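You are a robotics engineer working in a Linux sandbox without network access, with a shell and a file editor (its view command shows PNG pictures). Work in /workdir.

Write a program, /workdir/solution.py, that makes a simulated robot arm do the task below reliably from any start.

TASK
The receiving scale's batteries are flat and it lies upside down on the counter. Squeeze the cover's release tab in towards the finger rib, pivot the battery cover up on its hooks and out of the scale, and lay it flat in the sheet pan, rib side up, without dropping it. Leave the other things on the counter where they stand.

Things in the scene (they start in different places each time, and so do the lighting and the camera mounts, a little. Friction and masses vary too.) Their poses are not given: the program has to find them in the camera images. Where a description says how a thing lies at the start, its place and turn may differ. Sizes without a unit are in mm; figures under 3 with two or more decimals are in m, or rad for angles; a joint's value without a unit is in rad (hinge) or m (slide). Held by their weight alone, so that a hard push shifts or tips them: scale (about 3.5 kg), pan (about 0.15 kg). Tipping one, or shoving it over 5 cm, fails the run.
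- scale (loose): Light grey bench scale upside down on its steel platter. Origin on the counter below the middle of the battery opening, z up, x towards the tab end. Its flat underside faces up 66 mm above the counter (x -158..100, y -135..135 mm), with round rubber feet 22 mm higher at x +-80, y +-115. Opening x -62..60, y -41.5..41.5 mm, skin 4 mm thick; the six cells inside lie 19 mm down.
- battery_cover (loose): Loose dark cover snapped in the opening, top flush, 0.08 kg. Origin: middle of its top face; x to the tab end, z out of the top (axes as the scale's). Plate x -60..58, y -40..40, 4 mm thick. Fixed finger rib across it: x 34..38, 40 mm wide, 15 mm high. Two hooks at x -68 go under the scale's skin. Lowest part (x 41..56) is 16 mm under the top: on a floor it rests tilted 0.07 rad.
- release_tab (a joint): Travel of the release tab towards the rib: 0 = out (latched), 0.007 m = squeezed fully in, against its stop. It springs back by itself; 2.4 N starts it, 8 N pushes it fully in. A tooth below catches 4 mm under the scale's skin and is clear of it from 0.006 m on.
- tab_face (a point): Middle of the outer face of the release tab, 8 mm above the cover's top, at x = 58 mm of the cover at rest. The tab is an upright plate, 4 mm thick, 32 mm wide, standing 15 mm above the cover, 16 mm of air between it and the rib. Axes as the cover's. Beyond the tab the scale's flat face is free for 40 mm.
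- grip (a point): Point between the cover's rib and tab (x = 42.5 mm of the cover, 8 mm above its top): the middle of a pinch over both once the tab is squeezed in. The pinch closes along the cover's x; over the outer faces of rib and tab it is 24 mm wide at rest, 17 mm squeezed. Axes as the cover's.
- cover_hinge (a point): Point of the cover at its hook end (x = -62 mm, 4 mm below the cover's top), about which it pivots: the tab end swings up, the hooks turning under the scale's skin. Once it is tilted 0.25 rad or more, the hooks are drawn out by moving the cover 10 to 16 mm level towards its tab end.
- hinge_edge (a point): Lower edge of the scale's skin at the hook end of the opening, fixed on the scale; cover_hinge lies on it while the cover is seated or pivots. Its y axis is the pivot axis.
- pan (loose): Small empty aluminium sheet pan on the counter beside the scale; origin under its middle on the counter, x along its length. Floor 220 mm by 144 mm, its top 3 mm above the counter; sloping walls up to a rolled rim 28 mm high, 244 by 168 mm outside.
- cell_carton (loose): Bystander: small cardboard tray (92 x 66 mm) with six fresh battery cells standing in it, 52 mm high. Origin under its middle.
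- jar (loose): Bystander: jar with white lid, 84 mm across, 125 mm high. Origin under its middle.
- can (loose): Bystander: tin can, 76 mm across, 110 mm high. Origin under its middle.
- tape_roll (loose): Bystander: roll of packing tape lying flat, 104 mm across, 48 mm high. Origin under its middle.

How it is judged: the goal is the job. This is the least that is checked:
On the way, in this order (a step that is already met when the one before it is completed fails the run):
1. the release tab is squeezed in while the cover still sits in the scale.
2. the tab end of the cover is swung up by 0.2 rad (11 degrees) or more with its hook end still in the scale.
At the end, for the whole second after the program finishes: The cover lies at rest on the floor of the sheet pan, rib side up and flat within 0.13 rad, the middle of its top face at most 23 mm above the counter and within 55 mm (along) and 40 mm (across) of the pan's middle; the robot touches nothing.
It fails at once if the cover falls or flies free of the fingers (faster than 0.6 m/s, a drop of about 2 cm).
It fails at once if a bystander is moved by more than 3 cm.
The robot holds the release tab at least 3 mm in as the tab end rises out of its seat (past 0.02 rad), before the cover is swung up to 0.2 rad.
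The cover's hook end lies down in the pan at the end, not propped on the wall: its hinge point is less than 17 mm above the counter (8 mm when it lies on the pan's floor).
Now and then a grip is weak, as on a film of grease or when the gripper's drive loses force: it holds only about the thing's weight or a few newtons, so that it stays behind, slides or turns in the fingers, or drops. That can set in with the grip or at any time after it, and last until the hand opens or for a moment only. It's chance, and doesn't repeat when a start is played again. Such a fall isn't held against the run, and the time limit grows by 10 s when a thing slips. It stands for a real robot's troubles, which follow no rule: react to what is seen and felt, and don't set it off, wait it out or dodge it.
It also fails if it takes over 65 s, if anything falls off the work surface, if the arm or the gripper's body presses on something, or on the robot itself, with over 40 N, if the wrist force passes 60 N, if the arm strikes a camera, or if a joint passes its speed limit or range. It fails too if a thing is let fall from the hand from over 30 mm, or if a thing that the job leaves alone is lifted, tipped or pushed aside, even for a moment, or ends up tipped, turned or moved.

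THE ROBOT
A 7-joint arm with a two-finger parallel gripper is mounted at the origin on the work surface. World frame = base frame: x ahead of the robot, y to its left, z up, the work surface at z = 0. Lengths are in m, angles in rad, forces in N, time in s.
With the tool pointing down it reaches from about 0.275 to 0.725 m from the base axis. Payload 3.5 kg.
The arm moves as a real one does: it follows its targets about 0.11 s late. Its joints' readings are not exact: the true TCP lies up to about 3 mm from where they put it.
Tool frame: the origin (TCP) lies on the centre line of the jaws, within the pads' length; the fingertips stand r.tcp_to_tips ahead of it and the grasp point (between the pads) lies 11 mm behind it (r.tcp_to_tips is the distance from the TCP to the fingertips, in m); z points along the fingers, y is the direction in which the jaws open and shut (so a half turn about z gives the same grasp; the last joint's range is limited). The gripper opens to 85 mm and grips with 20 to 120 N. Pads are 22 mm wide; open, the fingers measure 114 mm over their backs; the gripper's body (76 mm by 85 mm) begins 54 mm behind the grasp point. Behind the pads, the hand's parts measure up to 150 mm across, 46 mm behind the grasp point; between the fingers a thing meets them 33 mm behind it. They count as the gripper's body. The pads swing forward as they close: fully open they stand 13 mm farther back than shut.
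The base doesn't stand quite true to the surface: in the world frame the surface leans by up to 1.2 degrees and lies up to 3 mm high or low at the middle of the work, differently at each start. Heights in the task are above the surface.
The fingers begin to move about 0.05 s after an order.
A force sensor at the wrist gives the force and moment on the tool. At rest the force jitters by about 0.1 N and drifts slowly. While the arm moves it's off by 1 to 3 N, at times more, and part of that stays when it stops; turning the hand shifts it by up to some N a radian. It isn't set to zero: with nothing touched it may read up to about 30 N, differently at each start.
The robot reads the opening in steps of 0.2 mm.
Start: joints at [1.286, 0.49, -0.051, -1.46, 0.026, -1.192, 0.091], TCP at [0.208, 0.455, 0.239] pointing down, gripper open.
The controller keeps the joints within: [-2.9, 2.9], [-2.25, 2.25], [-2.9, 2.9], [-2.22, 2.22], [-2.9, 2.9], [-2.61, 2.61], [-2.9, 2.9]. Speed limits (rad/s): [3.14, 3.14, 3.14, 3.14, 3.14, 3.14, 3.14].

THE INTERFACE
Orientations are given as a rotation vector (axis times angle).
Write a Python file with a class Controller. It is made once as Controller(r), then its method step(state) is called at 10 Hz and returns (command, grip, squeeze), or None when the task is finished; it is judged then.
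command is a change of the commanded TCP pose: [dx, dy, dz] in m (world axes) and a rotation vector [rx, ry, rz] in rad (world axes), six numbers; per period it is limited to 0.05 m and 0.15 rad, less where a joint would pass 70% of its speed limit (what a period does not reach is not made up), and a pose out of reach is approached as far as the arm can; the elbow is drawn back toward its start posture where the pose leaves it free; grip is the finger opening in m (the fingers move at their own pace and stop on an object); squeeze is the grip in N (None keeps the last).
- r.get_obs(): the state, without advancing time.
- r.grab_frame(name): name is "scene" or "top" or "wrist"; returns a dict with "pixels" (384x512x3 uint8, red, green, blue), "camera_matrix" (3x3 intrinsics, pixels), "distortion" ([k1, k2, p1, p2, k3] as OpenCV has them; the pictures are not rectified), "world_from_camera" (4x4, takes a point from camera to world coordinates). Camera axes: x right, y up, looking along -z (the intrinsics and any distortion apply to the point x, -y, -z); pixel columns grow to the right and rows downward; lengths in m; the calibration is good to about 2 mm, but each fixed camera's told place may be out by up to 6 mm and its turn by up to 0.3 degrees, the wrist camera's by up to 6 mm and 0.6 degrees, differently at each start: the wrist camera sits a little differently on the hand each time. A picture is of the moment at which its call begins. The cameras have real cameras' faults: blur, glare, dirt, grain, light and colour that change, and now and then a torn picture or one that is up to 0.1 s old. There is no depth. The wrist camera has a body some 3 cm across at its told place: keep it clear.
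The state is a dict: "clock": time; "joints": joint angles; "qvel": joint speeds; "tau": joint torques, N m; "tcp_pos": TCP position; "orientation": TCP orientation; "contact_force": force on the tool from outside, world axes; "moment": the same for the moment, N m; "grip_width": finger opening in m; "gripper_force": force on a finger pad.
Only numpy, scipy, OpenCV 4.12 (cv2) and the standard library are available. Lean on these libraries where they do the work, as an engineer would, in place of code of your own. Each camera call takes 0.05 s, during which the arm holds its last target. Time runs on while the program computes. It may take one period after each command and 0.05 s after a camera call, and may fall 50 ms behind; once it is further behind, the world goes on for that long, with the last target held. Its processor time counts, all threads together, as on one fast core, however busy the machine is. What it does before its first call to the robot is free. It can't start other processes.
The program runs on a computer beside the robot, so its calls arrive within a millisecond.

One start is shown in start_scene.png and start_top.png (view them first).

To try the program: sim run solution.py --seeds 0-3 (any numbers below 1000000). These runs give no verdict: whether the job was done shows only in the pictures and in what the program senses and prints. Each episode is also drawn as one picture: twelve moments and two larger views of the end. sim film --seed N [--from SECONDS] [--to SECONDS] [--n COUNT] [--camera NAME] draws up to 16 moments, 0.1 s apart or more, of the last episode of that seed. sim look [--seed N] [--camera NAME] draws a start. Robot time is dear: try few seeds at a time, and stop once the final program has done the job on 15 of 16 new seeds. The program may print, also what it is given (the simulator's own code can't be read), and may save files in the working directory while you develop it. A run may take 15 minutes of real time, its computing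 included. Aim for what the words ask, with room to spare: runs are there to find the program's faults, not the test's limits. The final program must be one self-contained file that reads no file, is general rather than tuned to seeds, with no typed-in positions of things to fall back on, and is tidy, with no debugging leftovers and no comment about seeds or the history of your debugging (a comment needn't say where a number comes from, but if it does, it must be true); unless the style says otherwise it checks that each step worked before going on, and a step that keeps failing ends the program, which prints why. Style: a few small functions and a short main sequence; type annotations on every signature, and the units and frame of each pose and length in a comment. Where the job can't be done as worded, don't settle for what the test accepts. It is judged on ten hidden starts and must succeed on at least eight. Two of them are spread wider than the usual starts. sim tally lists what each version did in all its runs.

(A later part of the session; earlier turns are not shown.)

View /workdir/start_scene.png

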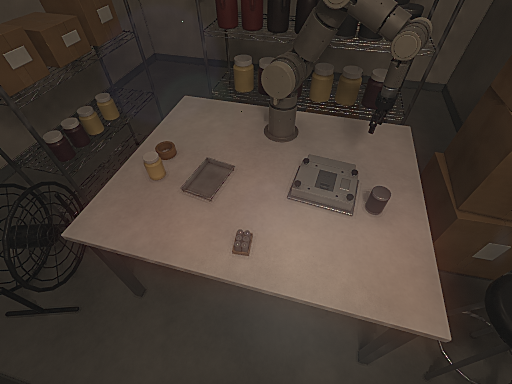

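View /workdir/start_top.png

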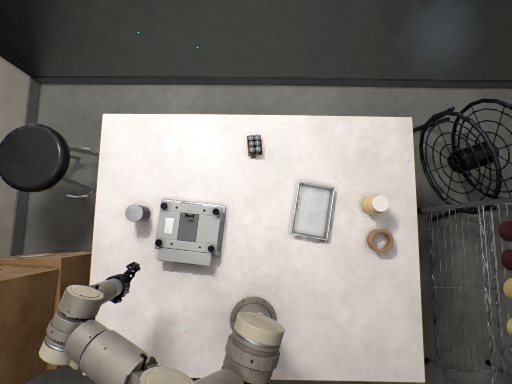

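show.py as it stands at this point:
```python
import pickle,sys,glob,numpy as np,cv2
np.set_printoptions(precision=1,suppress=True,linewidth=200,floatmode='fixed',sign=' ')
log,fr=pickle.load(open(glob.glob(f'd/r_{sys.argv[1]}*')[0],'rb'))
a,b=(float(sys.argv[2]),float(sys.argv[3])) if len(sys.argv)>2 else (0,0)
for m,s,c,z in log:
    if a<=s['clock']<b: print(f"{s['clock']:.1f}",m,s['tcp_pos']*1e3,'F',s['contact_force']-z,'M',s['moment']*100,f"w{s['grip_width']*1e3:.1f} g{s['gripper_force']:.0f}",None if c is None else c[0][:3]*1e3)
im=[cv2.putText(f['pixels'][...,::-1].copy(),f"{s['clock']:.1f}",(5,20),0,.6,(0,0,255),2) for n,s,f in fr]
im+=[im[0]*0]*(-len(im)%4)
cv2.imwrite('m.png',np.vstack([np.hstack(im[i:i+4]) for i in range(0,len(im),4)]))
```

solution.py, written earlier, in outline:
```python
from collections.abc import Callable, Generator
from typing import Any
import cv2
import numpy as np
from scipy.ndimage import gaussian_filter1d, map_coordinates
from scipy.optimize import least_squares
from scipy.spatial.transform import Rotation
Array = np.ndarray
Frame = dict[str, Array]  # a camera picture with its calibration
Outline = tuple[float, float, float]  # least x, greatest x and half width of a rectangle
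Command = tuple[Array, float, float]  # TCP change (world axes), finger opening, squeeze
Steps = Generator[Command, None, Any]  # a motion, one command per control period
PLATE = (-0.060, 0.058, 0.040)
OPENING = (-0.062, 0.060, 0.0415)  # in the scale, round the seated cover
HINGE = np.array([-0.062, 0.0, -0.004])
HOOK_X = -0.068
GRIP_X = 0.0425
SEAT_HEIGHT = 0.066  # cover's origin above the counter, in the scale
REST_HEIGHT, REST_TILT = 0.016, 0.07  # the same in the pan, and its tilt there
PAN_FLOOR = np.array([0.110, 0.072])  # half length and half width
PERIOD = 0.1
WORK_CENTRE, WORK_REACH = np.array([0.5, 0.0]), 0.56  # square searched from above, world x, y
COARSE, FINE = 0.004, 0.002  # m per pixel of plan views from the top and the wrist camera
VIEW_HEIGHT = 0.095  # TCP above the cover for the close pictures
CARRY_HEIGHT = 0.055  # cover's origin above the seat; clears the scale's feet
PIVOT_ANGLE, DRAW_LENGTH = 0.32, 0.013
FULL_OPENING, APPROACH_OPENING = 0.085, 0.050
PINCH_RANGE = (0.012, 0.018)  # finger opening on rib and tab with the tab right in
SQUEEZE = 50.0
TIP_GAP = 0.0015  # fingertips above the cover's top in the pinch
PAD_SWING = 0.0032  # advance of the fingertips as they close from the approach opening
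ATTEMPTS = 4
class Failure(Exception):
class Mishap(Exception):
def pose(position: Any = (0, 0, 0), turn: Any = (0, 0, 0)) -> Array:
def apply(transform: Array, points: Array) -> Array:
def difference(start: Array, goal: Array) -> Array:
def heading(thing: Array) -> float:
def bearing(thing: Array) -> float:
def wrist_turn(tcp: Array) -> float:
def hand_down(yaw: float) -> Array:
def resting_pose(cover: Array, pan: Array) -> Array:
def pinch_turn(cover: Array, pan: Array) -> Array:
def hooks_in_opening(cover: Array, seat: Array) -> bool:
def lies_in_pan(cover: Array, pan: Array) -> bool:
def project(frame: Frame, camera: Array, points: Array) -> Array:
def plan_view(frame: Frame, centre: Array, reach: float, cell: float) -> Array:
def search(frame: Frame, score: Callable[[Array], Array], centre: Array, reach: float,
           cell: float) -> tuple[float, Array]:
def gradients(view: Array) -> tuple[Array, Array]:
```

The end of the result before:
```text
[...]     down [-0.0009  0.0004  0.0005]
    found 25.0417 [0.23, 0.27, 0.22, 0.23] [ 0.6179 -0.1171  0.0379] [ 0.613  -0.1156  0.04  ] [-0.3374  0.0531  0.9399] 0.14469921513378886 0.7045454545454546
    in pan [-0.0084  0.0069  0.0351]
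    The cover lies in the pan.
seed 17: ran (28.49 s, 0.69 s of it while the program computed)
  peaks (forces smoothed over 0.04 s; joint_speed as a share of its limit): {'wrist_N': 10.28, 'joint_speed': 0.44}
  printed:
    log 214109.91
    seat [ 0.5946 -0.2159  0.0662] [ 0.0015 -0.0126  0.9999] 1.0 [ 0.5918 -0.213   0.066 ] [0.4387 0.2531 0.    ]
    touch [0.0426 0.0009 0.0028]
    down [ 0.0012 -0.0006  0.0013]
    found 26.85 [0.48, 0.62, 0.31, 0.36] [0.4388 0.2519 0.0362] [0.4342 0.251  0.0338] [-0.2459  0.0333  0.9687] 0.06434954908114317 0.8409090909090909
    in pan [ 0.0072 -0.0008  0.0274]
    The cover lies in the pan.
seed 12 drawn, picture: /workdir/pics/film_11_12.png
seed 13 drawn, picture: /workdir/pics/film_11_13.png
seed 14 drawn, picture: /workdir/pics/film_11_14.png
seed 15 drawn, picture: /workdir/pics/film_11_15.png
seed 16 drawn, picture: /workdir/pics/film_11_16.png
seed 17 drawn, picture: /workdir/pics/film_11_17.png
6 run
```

```bash
cd /workdir; cat > t6.py <<'E'
from solution import *
import pickle,glob
np.set_printoptions(precision=4,suppress=True)
def load(i): return pickle.load(open(glob.glob(f'd/r_{i}*')[0],'rb'))
def draw(f,T,o,M=np.eye(4),im=None,col=(0,0,255)):
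    im=f['pixels'][...,::-1].copy() if im is None else im
    for P in ([(o[0],-o[2],0),(o[1],-o[2],0),(o[1],o[2],0),(o[0],o[2],0)],[(.036,-.02,.015),(.036,.02,.015)],[(.056,-.016,.015),(.056,.016,.015)]):
        cv2.polylines(im,[np.round(16*project(f,f['world_from_camera']@M,apply(T,np.array(P)))).astype(np.int32)],True,col,1,cv2.LINE_AA,4)
    return im
def grid(im,n=4,name='m.png'):
    im=im+[im[0]*0]*(-len(im)%n); cv2.imwrite(name,np.vstack([np.hstack(im[i:i+n]) for i in range(0,len(im),n)]))
if __name__=='__main__':
    out=[]
    log,fr=load('214086.11')
    g=search(fr[0][2],scale_score,np.r_[WORK_CENTRE,.075],.56,COARSE)[1];g[2,3]=.066
    T,M,q=fit_outline([fr[1][2],fr[2][2]],g,OPENING,.015,.004); print(M)
    out+=[draw(fr[i][2],g,OPENING,im=draw(fr[i][2],T,OPENING,M),col=(0,255,0)) for i in (1,2)]
    out+=[fr[i][2]['pixels'][...,::-1] for i in (3,4)]
    for r in ('214086.15','214086.09','214086.26','214109.69','214109.91'):
        log,fr=load(r); out.append(fr[3][2]['pixels'][...,::-1])
    log,fr=load('214086.15'); out+=[fr[i][2]['pixels'][...,::-1] for i in (4,5,6)]
    grid(out)
E
python3 t6.py; python3 - <<'E'
import subprocess
E
cp m.png m2.png; python3 show.py 214086.09 7 23 | awk 'NR<75||NR>135'
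```

View /workdir/m2.png

```text
[[ 0.9954  0.0045 -0.0962 -0.0253]
 [ 0.0041  0.996   0.0889  0.0195]
 [ 0.0962 -0.0889  0.9914  0.0001]
 [ 0.      0.      0.      1.    ]]
7.1  pinch/touch [ 534.7  308.2   78.8] F [-0.0 -0.0  0.3] M [-14.6  17.7  -0.2] w50.0 g0 [ 0.0 -0.0 -0.8]
7.2  pinch/touch [ 534.6  308.2   78.0] F [ 0.1 -0.3  0.3] M [-14.1  17.5  -1.0] w50.0 g0 [ 0.0 -0.0 -0.8]
7.3  pinch/touch [ 534.6  308.2   77.2] F [ 0.1 -0.3  0.5] M [-14.0  17.1  -0.1] w50.0 g0 [ 0.0 -0.0 -0.8]
7.4  pinch/touch [ 534.7  308.3   76.5] F [ 0.0  0.0  0.6] M [-14.0  17.4  -0.2] w50.0 g0 [ 0.0 -0.0 -0.8]
7.5  pinch/touch [ 534.7  308.3   75.7] F [-0.1 -0.1  0.6] M [-14.4  17.8  -0.7] w50.0 g0 [ 0.0 -0.0 -0.8]
7.6  pinch/touch [ 534.7  308.3   75.0] F [ 0.1  0.1  0.3] M [-14.5  17.2  -0.4] w50.0 g0 [ 0.0 -0.0 -0.8]
7.7  pinch/touch [ 534.7  308.3   74.2] F [-0.1 -0.1  0.3] M [-14.8  17.2  -0.8] w50.0 g0 [ 0.0 -0.0 -0.8]
7.8  pinch/touch [ 534.7  308.3   73.4] F [ 0.1 -0.1  0.5] M [-14.3  17.3  -0.2] w50.0 g0 [ 0.0 -0.0 -0.8]
7.9  pinch/touch [ 534.7  308.3   72.6] F [-0.1  0.1  0.6] M [-14.7  17.4  -0.4] w50.0 g0 [ 0.0 -0.0 -0.8]
8.0  pinch/touch [ 534.7  308.3   71.8] F [ 0.4  0.1  0.5] M [-14.7  17.7  -0.9] w50.0 g0 [ 0.0 -0.0 -0.8]
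8.1  pinch/touch [ 534.7  308.3   71.1] F [ 0.1  0.2  0.5] M [-14.3  17.0  -0.6] w50.0 g0 [ 0.0 -0.0 -0.8]
8.2  pinch/touch [ 534.8  308.3   70.4] F [ 0.3  0.4  0.3] M [-13.7  17.5  -0.3] w50.0 g0 [ 0.0 -0.0 -0.8]
8.3  pinch/touch [ 534.8  308.3   69.7] F [ 0.1  0.1  0.6] M [-14.1  17.9  -0.6] w50.0 g0 [ 0.0 -0.0 -0.8]
8.4  pinch/touch [ 534.9  308.4   69.1] F [-0.2  0.1  0.6] M [-14.7  17.1  -0.1] w50.0 g0 [ 0.0 -0.0 -0.8]
8.5  pinch/touch [ 534.9  308.4   68.4] F [ 0.0  0.1  0.7] M [-13.7  17.4   0.5] w50.0 g0 [ 0.0 -0.0 -0.8]
8.6  pinch/wait [ 535.1  308.4   68.2] F [-1.2 -0.0  5.1] M [-23.0  56.1  -1.1] w50.0 g2 [ 0.0  0.0  0.0]
8.7  pinch/wait [ 535.1  308.4   68.1] F [-4.1 -0.1 14.9] M [-31.9 122.8  -2.0] w50.0 g7 [ 0.0  0.0  0.0]
8.8  pinch/move/follow [ 535.1  308.5   68.1] F [-5.7 -0.3 19.8] M [-30.1 149.9  -1.2] w50.0 g10 [-0.0  0.0  0.5]
8.9  pinch/move/follow [ 535.2  308.5   68.0] F [-6.9 -0.3 24.2] M [-33.0 172.1  -1.6] w50.0 g12 [-0.0  0.0  1.4]
9.0  pinch/move/follow [ 535.2  308.5   68.1] F [-5.1 -0.4 17.3] M [-37.3 139.2  -1.5] w50.0 g8 [-0.0  0.0  1.8]
9.1  pinch/move/follow [ 535.2  308.5   68.2] F [-1.4 -0.3  4.5] M [-30.4  53.3  -1.1] w50.0 g2 [-0.0  0.0  1.4]
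9.2  pinch/move/follow [ 534.8  308.4   68.8] F [-0.1  0.2  0.4] M [-14.4  18.2  -0.4] w50.0 g0 [-0.0  0.0  0.5]
9.3  pinch/move/follow/wait [ 534.8  308.3   70.6] F [-0.2  0.2  0.7] M [-14.0  17.5   0.0] w50.0 g0 [ 0.0  0.0  0.0]
9.4  pinch/move/follow/wait [ 535.1  308.4   71.7] F [-0.1  0.0  0.2] M [-14.0  16.2  -0.1] w50.0 g0 [ 0.0  0.0  0.0]
9.5  pinch/move/follow/wait [ 534.8  308.3   71.7] F [ 0.0  0.2  0.5] M [-14.1  17.3  -0.6] w50.0 g0 [ 0.0  0.0  0.0]
9.6  pinch/wait [ 534.6  308.3   71.7] F [-0.3  0.1  0.5] M [-14.6  16.8   0.1] w50.0 g0 [ 0.0  0.0  0.0]
9.7  pinch/wait [ 534.7  308.3   71.8] F [ 0.1  0.0  0.3] M [-14.6  17.3   0.6] w44.1 g0 [ 0.0  0.0  0.0]
9.8  pinch/wait [ 534.7  308.3   71.9] F [-0.2 -0.0  0.5] M [-11.8  11.9  -0.0] w29.3 g0 [ 0.0  0.0  0.0]
9.9  pinch/wait [ 534.9  308.1   72.6] F [-5.6 -2.3  9.7] M [-34.1  78.7  -2.4] w15.3 g52 [-0.1  0.0  0.2]
10.0  pinch/wait [ 535.1  308.5   72.7] F [ 0.2  0.6  3.9] M [-1.2  3.1 -0.1] w15.3 g51 [ 0.0  0.0  0.0]
10.1  pinch/wait [ 535.0  308.4   72.7] F [ 1.0  0.9  5.2] M [ 2.9 -4.0  0.1] w15.3 g51 [ 0.0  0.0  0.1]
10.2  pinch/wait [ 535.0  308.4   72.7] F [ 1.1  1.0  5.5] M [ 5.1 -9.1 -0.2] w15.3 g51 [ 0.0  0.0  0.1]
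10.3  pinch/wait [ 534.9  308.3   72.7] F [ 1.1  1.0  5.6] M [ 5.1 -8.5 -0.0] w15.3 g51 [ 0.0  0.0  0.1]
10.4  pinch/wait [ 534.9  308.3   72.7] F [ 0.9  0.7  4.9] M [ 2.2 -8.4 -0.6] w15.3 g51 [ 0.0  0.0  0.1]
10.5  unhook/follow [ 534.8  308.3   72.7] F [ 1.1  0.8  5.1] M [ 0.9 -9.4 -0.4] w15.3 g51 [-0.0 -0.0  0.3]
10.6  unhook/follow [ 534.6  308.1   72.7] F [ 1.4  0.9  5.3] M [  2.1 -10.1  -0.4] w15.3 g51 [-0.1 -0.0  0.8]
10.7  unhook/follow [ 534.4  308.0   72.7] F [ 0.7  0.1  4.7] M [-15.5  -1.4   1.0] w15.3 g51 [-0.1 -0.1  1.2]
10.8  unhook/follow [ 534.2  307.9   72.8] F [ 0.2  0.5  0.0] M [-13.5  14.5  -0.2] w15.3 g50 [-0.2 -0.1  1.5]
10.9  unhook/follow [ 533.9  307.4   73.8] F [ 0.1  0.4 -0.4] M [-14.9  18.8  -0.1] w15.3 g50 [-0.3 -0.1  1.9]
11.0  unhook/follow [ 534.0  307.5   75.9] F [ 0.5  0.7 -0.5] M [-16.2  18.6  -0.3] w15.3 g50 [-0.4 -0.2  2.2]
11.1  unhook/follow [ 533.8  307.7   78.2] F [ 0.4 -0.2 -0.3] M [-17.6  16.5   0.8] w15.3 g50 [-0.5 -0.2  2.4]
11.2  unhook/follow [ 533.3  307.7   80.4] F [ 0.2 -0.3 -0.9] M [-19.2  17.3   1.0] w15.3 g50 [-0.6 -0.2  2.6]
11.3  unhook/follow [ 532.8  307.5   82.9] F [ 0.3 -0.6 -1.5] M [-20.8  20.9   0.9] w15.3 g51 [-0.6 -0.3  2.7]
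11.4  unhook/follow [ 532.2  307.3   85.5] F [-0.1 -0.4 -1.3] M [-21.1  22.0   0.1] w15.3 g51 [-0.7 -0.3  2.7]
11.5  unhook/follow [ 531.5  307.1   88.3] F [-0.0 -0.1 -2.0] M [-22.4  23.1  -0.2] w15.3 g51 [-0.8 -0.3  2.6]
11.6  unhook/follow [ 530.8  306.8   91.0] F [ 0.8  0.3 -2.3] M [-25.2  25.3   0.1] w15.3 g51 [-0.8 -0.4  2.5]
11.7  unhook/follow [ 530.0  306.4   93.7] F [ 0.4 -0.1 -2.0] M [-26.4  26.4  -1.0] w15.3 g51 [-0.8 -0.4  2.3]
11.8  unhook/follow [ 529.1  306.1   96.3] F [ 0.5 -0.3 -2.6] M [-27.9  27.9  -1.6] w15.3 g51 [-0.8 -0.3  2.0]
11.9  unhook/follow [ 528.3  305.8   98.6] F [ 0.6  0.8 -3.3] M [-30.1  29.0  -0.8] w15.3 g51 [-0.7 -0.3  1.7]
12.0  unhook/follow [ 527.5  305.5  100.7] F [ 0.4 -0.3 -2.7] M [-31.3  30.7  -1.1] w15.3 g51 [-0.6 -0.3  1.4]
12.1  unhook/follow [ 526.8  305.2  102.4] F [ 0.4 -0.2 -2.9] M [-31.9  33.0  -1.1] w15.3 g51 [-0.4 -0.2  1.0]
12.2  unhook/follow [ 526.4  305.0  103.7] F [ 0.5  0.2 -2.7] M [-30.8  37.6  -1.9] w15.3 g51 [-0.3 -0.1  0.6]
12.3  unhook/follow [ 526.1  304.8  104.4] F [ 0.7  0.5 -2.0] M [-29.0  39.9  -2.4] w15.3 g51 [-0.1 -0.0  0.2]
12.4  unhook/follow/wait [ 525.9  304.6  104.9] F [ 0.4  0.6 -1.9] M [-27.4  39.1  -2.5] w15.3 g51 [ 0.0  0.0  0.0]
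12.5  unhook/follow/wait [ 525.9  304.6  105.0] F [ 0.5  0.4 -1.8] M [-26.5  41.9  -2.6] w15.3 g51 [ 0.0  0.0  0.0]
12.6  unhook/follow/wait [ 525.9  304.5  105.1] F [ 0.7  0.5 -2.1] M [-24.4  40.9  -3.5] w15.3 g51 [ 0.0  0.0  0.0]
12.7  unhook/move/follow [ 525.8  304.4  105.2] F [ 1.1  0.6 -2.2] M [-19.9  35.1  -3.2] w15.3 g51 [ 0.4  0.2 -0.0]
12.8  unhook/move/follow [ 525.8  304.3  105.3] F [ 1.3  1.1 -2.1] M [-15.6  29.3  -3.6] w15.3 g51 [ 1.0  0.5 -0.0]
12.9  unhook/move/follow [ 526.1  304.4  105.4] F [ 0.7  0.5 -2.3] M [-29.4  43.6  -3.0] w15.3 g51 [ 1.6  0.7 -0.0]
13.0  unhook/move/follow [ 527.2  305.2  105.4] F [ 0.1  0.6 -1.2] M [-34.8  44.1  -2.0] w15.3 g51 [ 1.9  0.9 -0.0]
13.1  unhook/move/follow [ 528.7  306.4  105.3] F [ 0.2  0.6 -1.0] M [-30.9  50.2  -1.6] w15.3 g50 [ 2.0  1.0 -0.0]
13.2  unhook/move/follow [ 531.0  306.5  105.3] F [ 0.6  0.6 -0.1] M [-33.7  50.2  -2.3] w15.3 g50 [ 1.9  0.9 -0.0]
13.3  unhook/move/follow [ 533.1  307.1  105.2] F [ 0.2 -0.0 -0.1] M [-34.3  49.2  -2.6] w15.3 g50 [ 1.6  0.7 -0.0]
13.4  unhook/move/follow [ 534.7  308.5  104.9] F [ 0.0  0.4 -0.4] M [-32.1  50.3  -1.5] w15.3 g50 [ 1.0  0.5 -0.0]
13.5  unhook/move/follow [ 536.1  309.3  104.8] F [ 0.1  0.2 -0.6] M [-31.8  50.1  -1.6] w15.3 g50 [ 0.4  0.2 -0.0]
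13.6  unhook/move/follow/wait [ 537.2  309.6  104.8] F [ 0.4 -0.0 -0.1] M [-32.2  49.6  -2.4] w15.3 g50 [ 0.0  0.0  0.0]
13.7  unhook/move/follow/wait [ 537.6  309.8  104.8] F [ 0.2  0.1 -0.3] M [-32.6  50.2  -2.0] w15.3 g50 [ 0.0  0.0  0.0]
13.8  unhook/move/follow/wait [ 537.6  309.9  104.8] F [ 0.2  0.1 -0.2] M [-32.1  50.9  -2.2] w15.3 g50 [ 0.0  0.0  0.0]
13.9  carry/move/follow [ 537.7  309.9  104.8] F [ 0.1 -0.1 -0.2] M [-33.1  50.7  -2.7] w15.3 g50 [ 0.0  0.0  0.6]
14.0  carry/move/follow [ 537.7  310.0  104.8] F [ 0.2  0.2 -0.3] M [-32.4  50.8  -1.9] w15.3 g50 [ 0.0  0.0  1.8]
14.1  carry/move/follow [ 537.5  309.9  104.9] F [ 0.4  0.4 -0.4] M [-31.0  50.8  -1.8] w15.3 g50 [ 0.0  0.0  2.8]
14.2  carry/move/follow [ 537.2  309.0  105.5] F [ 0.3 -0.2 -0.8] M [-34.4  51.5  -2.4] w15.3 g50 [ 0.0  0.0  3.5]
14.3  carry/move/follow [ 537.3  309.2  108.8] F [ 0.8  0.6 -0.8] M [-33.1  50.8  -2.4] w15.3 g50 [ 0.0  0.0  3.9]
14.4  carry/move/follow [ 537.6  309.7  113.2] F [ 0.8  0.4 -0.6] M [-33.5  51.1  -2.3] w15.3 g50 [ 0.0  0.0  3.9]
20.6  carry/touch [ 674.4 -181.0   43.9] F [ 0.2 -0.0  0.1] M [-11.8  25.8   9.5] w15.3 g50 [ 0.0 -0.0 -0.8]
20.7  carry/touch [ 674.4 -181.0   43.0] F [ 0.5 -0.2  0.1] M [-13.2  25.4   9.1] w15.3 g50 [ 0.0 -0.0 -0.8]
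20.8  carry/touch [ 674.2 -181.0   41.7] F [-0.2 -0.1 -0.1] M [-12.6  25.7   9.0] w15.3 g50 [ 0.0 -0.0 -0.8]
20.9  carry/touch [ 674.1 -180.9   40.7] F [ 0.2 -0.0 -0.0] M [-12.3  25.5   9.1] w15.3 g50 [ 0.0 -0.0 -0.8]
21.0  carry/touch [ 674.1 -180.9   39.9] F [ 0.3 -0.0 -0.1] M [-13.6  25.7   9.0] w15.3 g50 [ 0.0 -0.0 -0.8]
21.1  carry/touch [ 674.1 -180.9   39.1] F [ 0.2 -0.1  0.1] M [-13.6  25.0   8.7] w15.3 g50 [ 0.0 -0.0 -0.8]
21.2  carry/touch [ 674.1 -180.9   38.2] F [-0.1 -0.1  0.1] M [-13.0  25.4   8.5] w15.3 g50 [ 0.0 -0.0 -0.8]
21.3  carry/touch [ 674.1 -180.9   37.4] F [-0.2 -0.1  0.0] M [-12.5  25.5   8.9] w15.3 g50 [ 0.0 -0.0 -0.8]
21.4  carry/touch [ 674.1 -180.9   36.6] F [ 0.1 -0.2 -0.0] M [-13.3  25.4   8.4] w15.3 g50 [ 0.0 -0.0 -0.8]
21.5  carry/touch [ 674.1 -180.9   35.8] F [-0.0 -0.1  0.1] M [-12.7  25.5   8.9] w15.3 g50 [ 0.0 -0.0 -0.8]
21.6  carry/touch [ 674.1 -180.9   35.0] F [ 0.2 -0.1 -0.2] M [-13.0  25.6   8.6] w15.3 g50 [ 0.0 -0.0 -0.8]
21.7  carry/touch [ 674.1 -180.9   34.2] F [ 0.3 -0.1  0.0] M [-12.8  25.3   9.2] w15.3 g50 [ 0.0 -0.0 -0.8]
21.8  carry/touch [ 674.1 -180.9   33.4] F [ 0.4  0.1  0.5] M [-12.5  24.9   8.5] w15.3 g50 [ 0.0 -0.0 -0.8]
21.9  carry/touch [ 674.1 -180.9   32.6] F [ 0.1 -0.2  0.1] M [-12.8  25.1   8.2] w15.3 g50 [ 0.0 -0.0 -0.8]
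22.0  carry/touch [ 674.1 -180.9   31.8] F [ 0.4 -0.1  0.1] M [-13.2  25.5   8.4] w15.3 g50 [ 0.0 -0.0 -0.8]
22.1  carry/touch [ 674.1 -181.0   31.0] F [ 0.2 -0.2 -0.1] M [-13.5  25.2   8.9] w15.3 g50 [ 0.0 -0.0 -0.8]
22.2  carry/touch [ 674.3 -181.1   30.7] F [-0.6  0.3  3.3] M [-5.5 35.2  9.2] w15.3 g51 [ 0.0 -0.0 -0.8]
22.3  let_go/wait [ 674.6 -181.4   30.5] F [-2.3  0.8 10.3] M [ 12.9  59.9  10.3] w15.3 g52 [ 0.0  0.0  0.0]
22.4  let_go/wait [ 675.4 -181.5   30.1] F [ 2.5 -0.1  7.6] M [ -8.5 -21.4   8.0] w21.1 g3 [ 0.0  0.0  0.0]
22.5  let_go/wait [ 674.3 -180.9   28.6] F [-0.0  0.3  0.5] M [-12.5  27.2   8.9] w35.9 g0 [ 0.0  0.0  0.0]
22.6  let_go/wait [ 674.0 -180.9   28.3] F [-0.1 -0.1  0.8] M [-13.4  27.5   8.5] w49.5 g0 [ 0.0  0.0  0.0]
22.7  let_go/wait [ 674.1 -181.0   28.3] F [ 0.3  0.0  0.9] M [-13.8  26.8   8.9] w50.0 g0 [ 0.0  0.0  0.0]
22.8  let_go/move/follow [ 674.2 -181.0   28.3] F [ 0.2 -0.2  0.7] M [-12.9  26.7   8.2] w50.0 g0 [-0.1 -0.0  1.5]
22.9  let_go/move/follow [ 674.1 -181.0   28.2] F [ 0.1 -0.1  0.8] M [-12.9  26.1   8.9] w50.0 g0 [-0.3 -0.0  4.2]
23.0  let_go/move/follow [ 673.0 -180.6   28.3] F [ 0.0  0.7 -0.1] M [-12.4  28.1   8.7] w50.0 g0 [-0.4 -0.0  6.0]
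```

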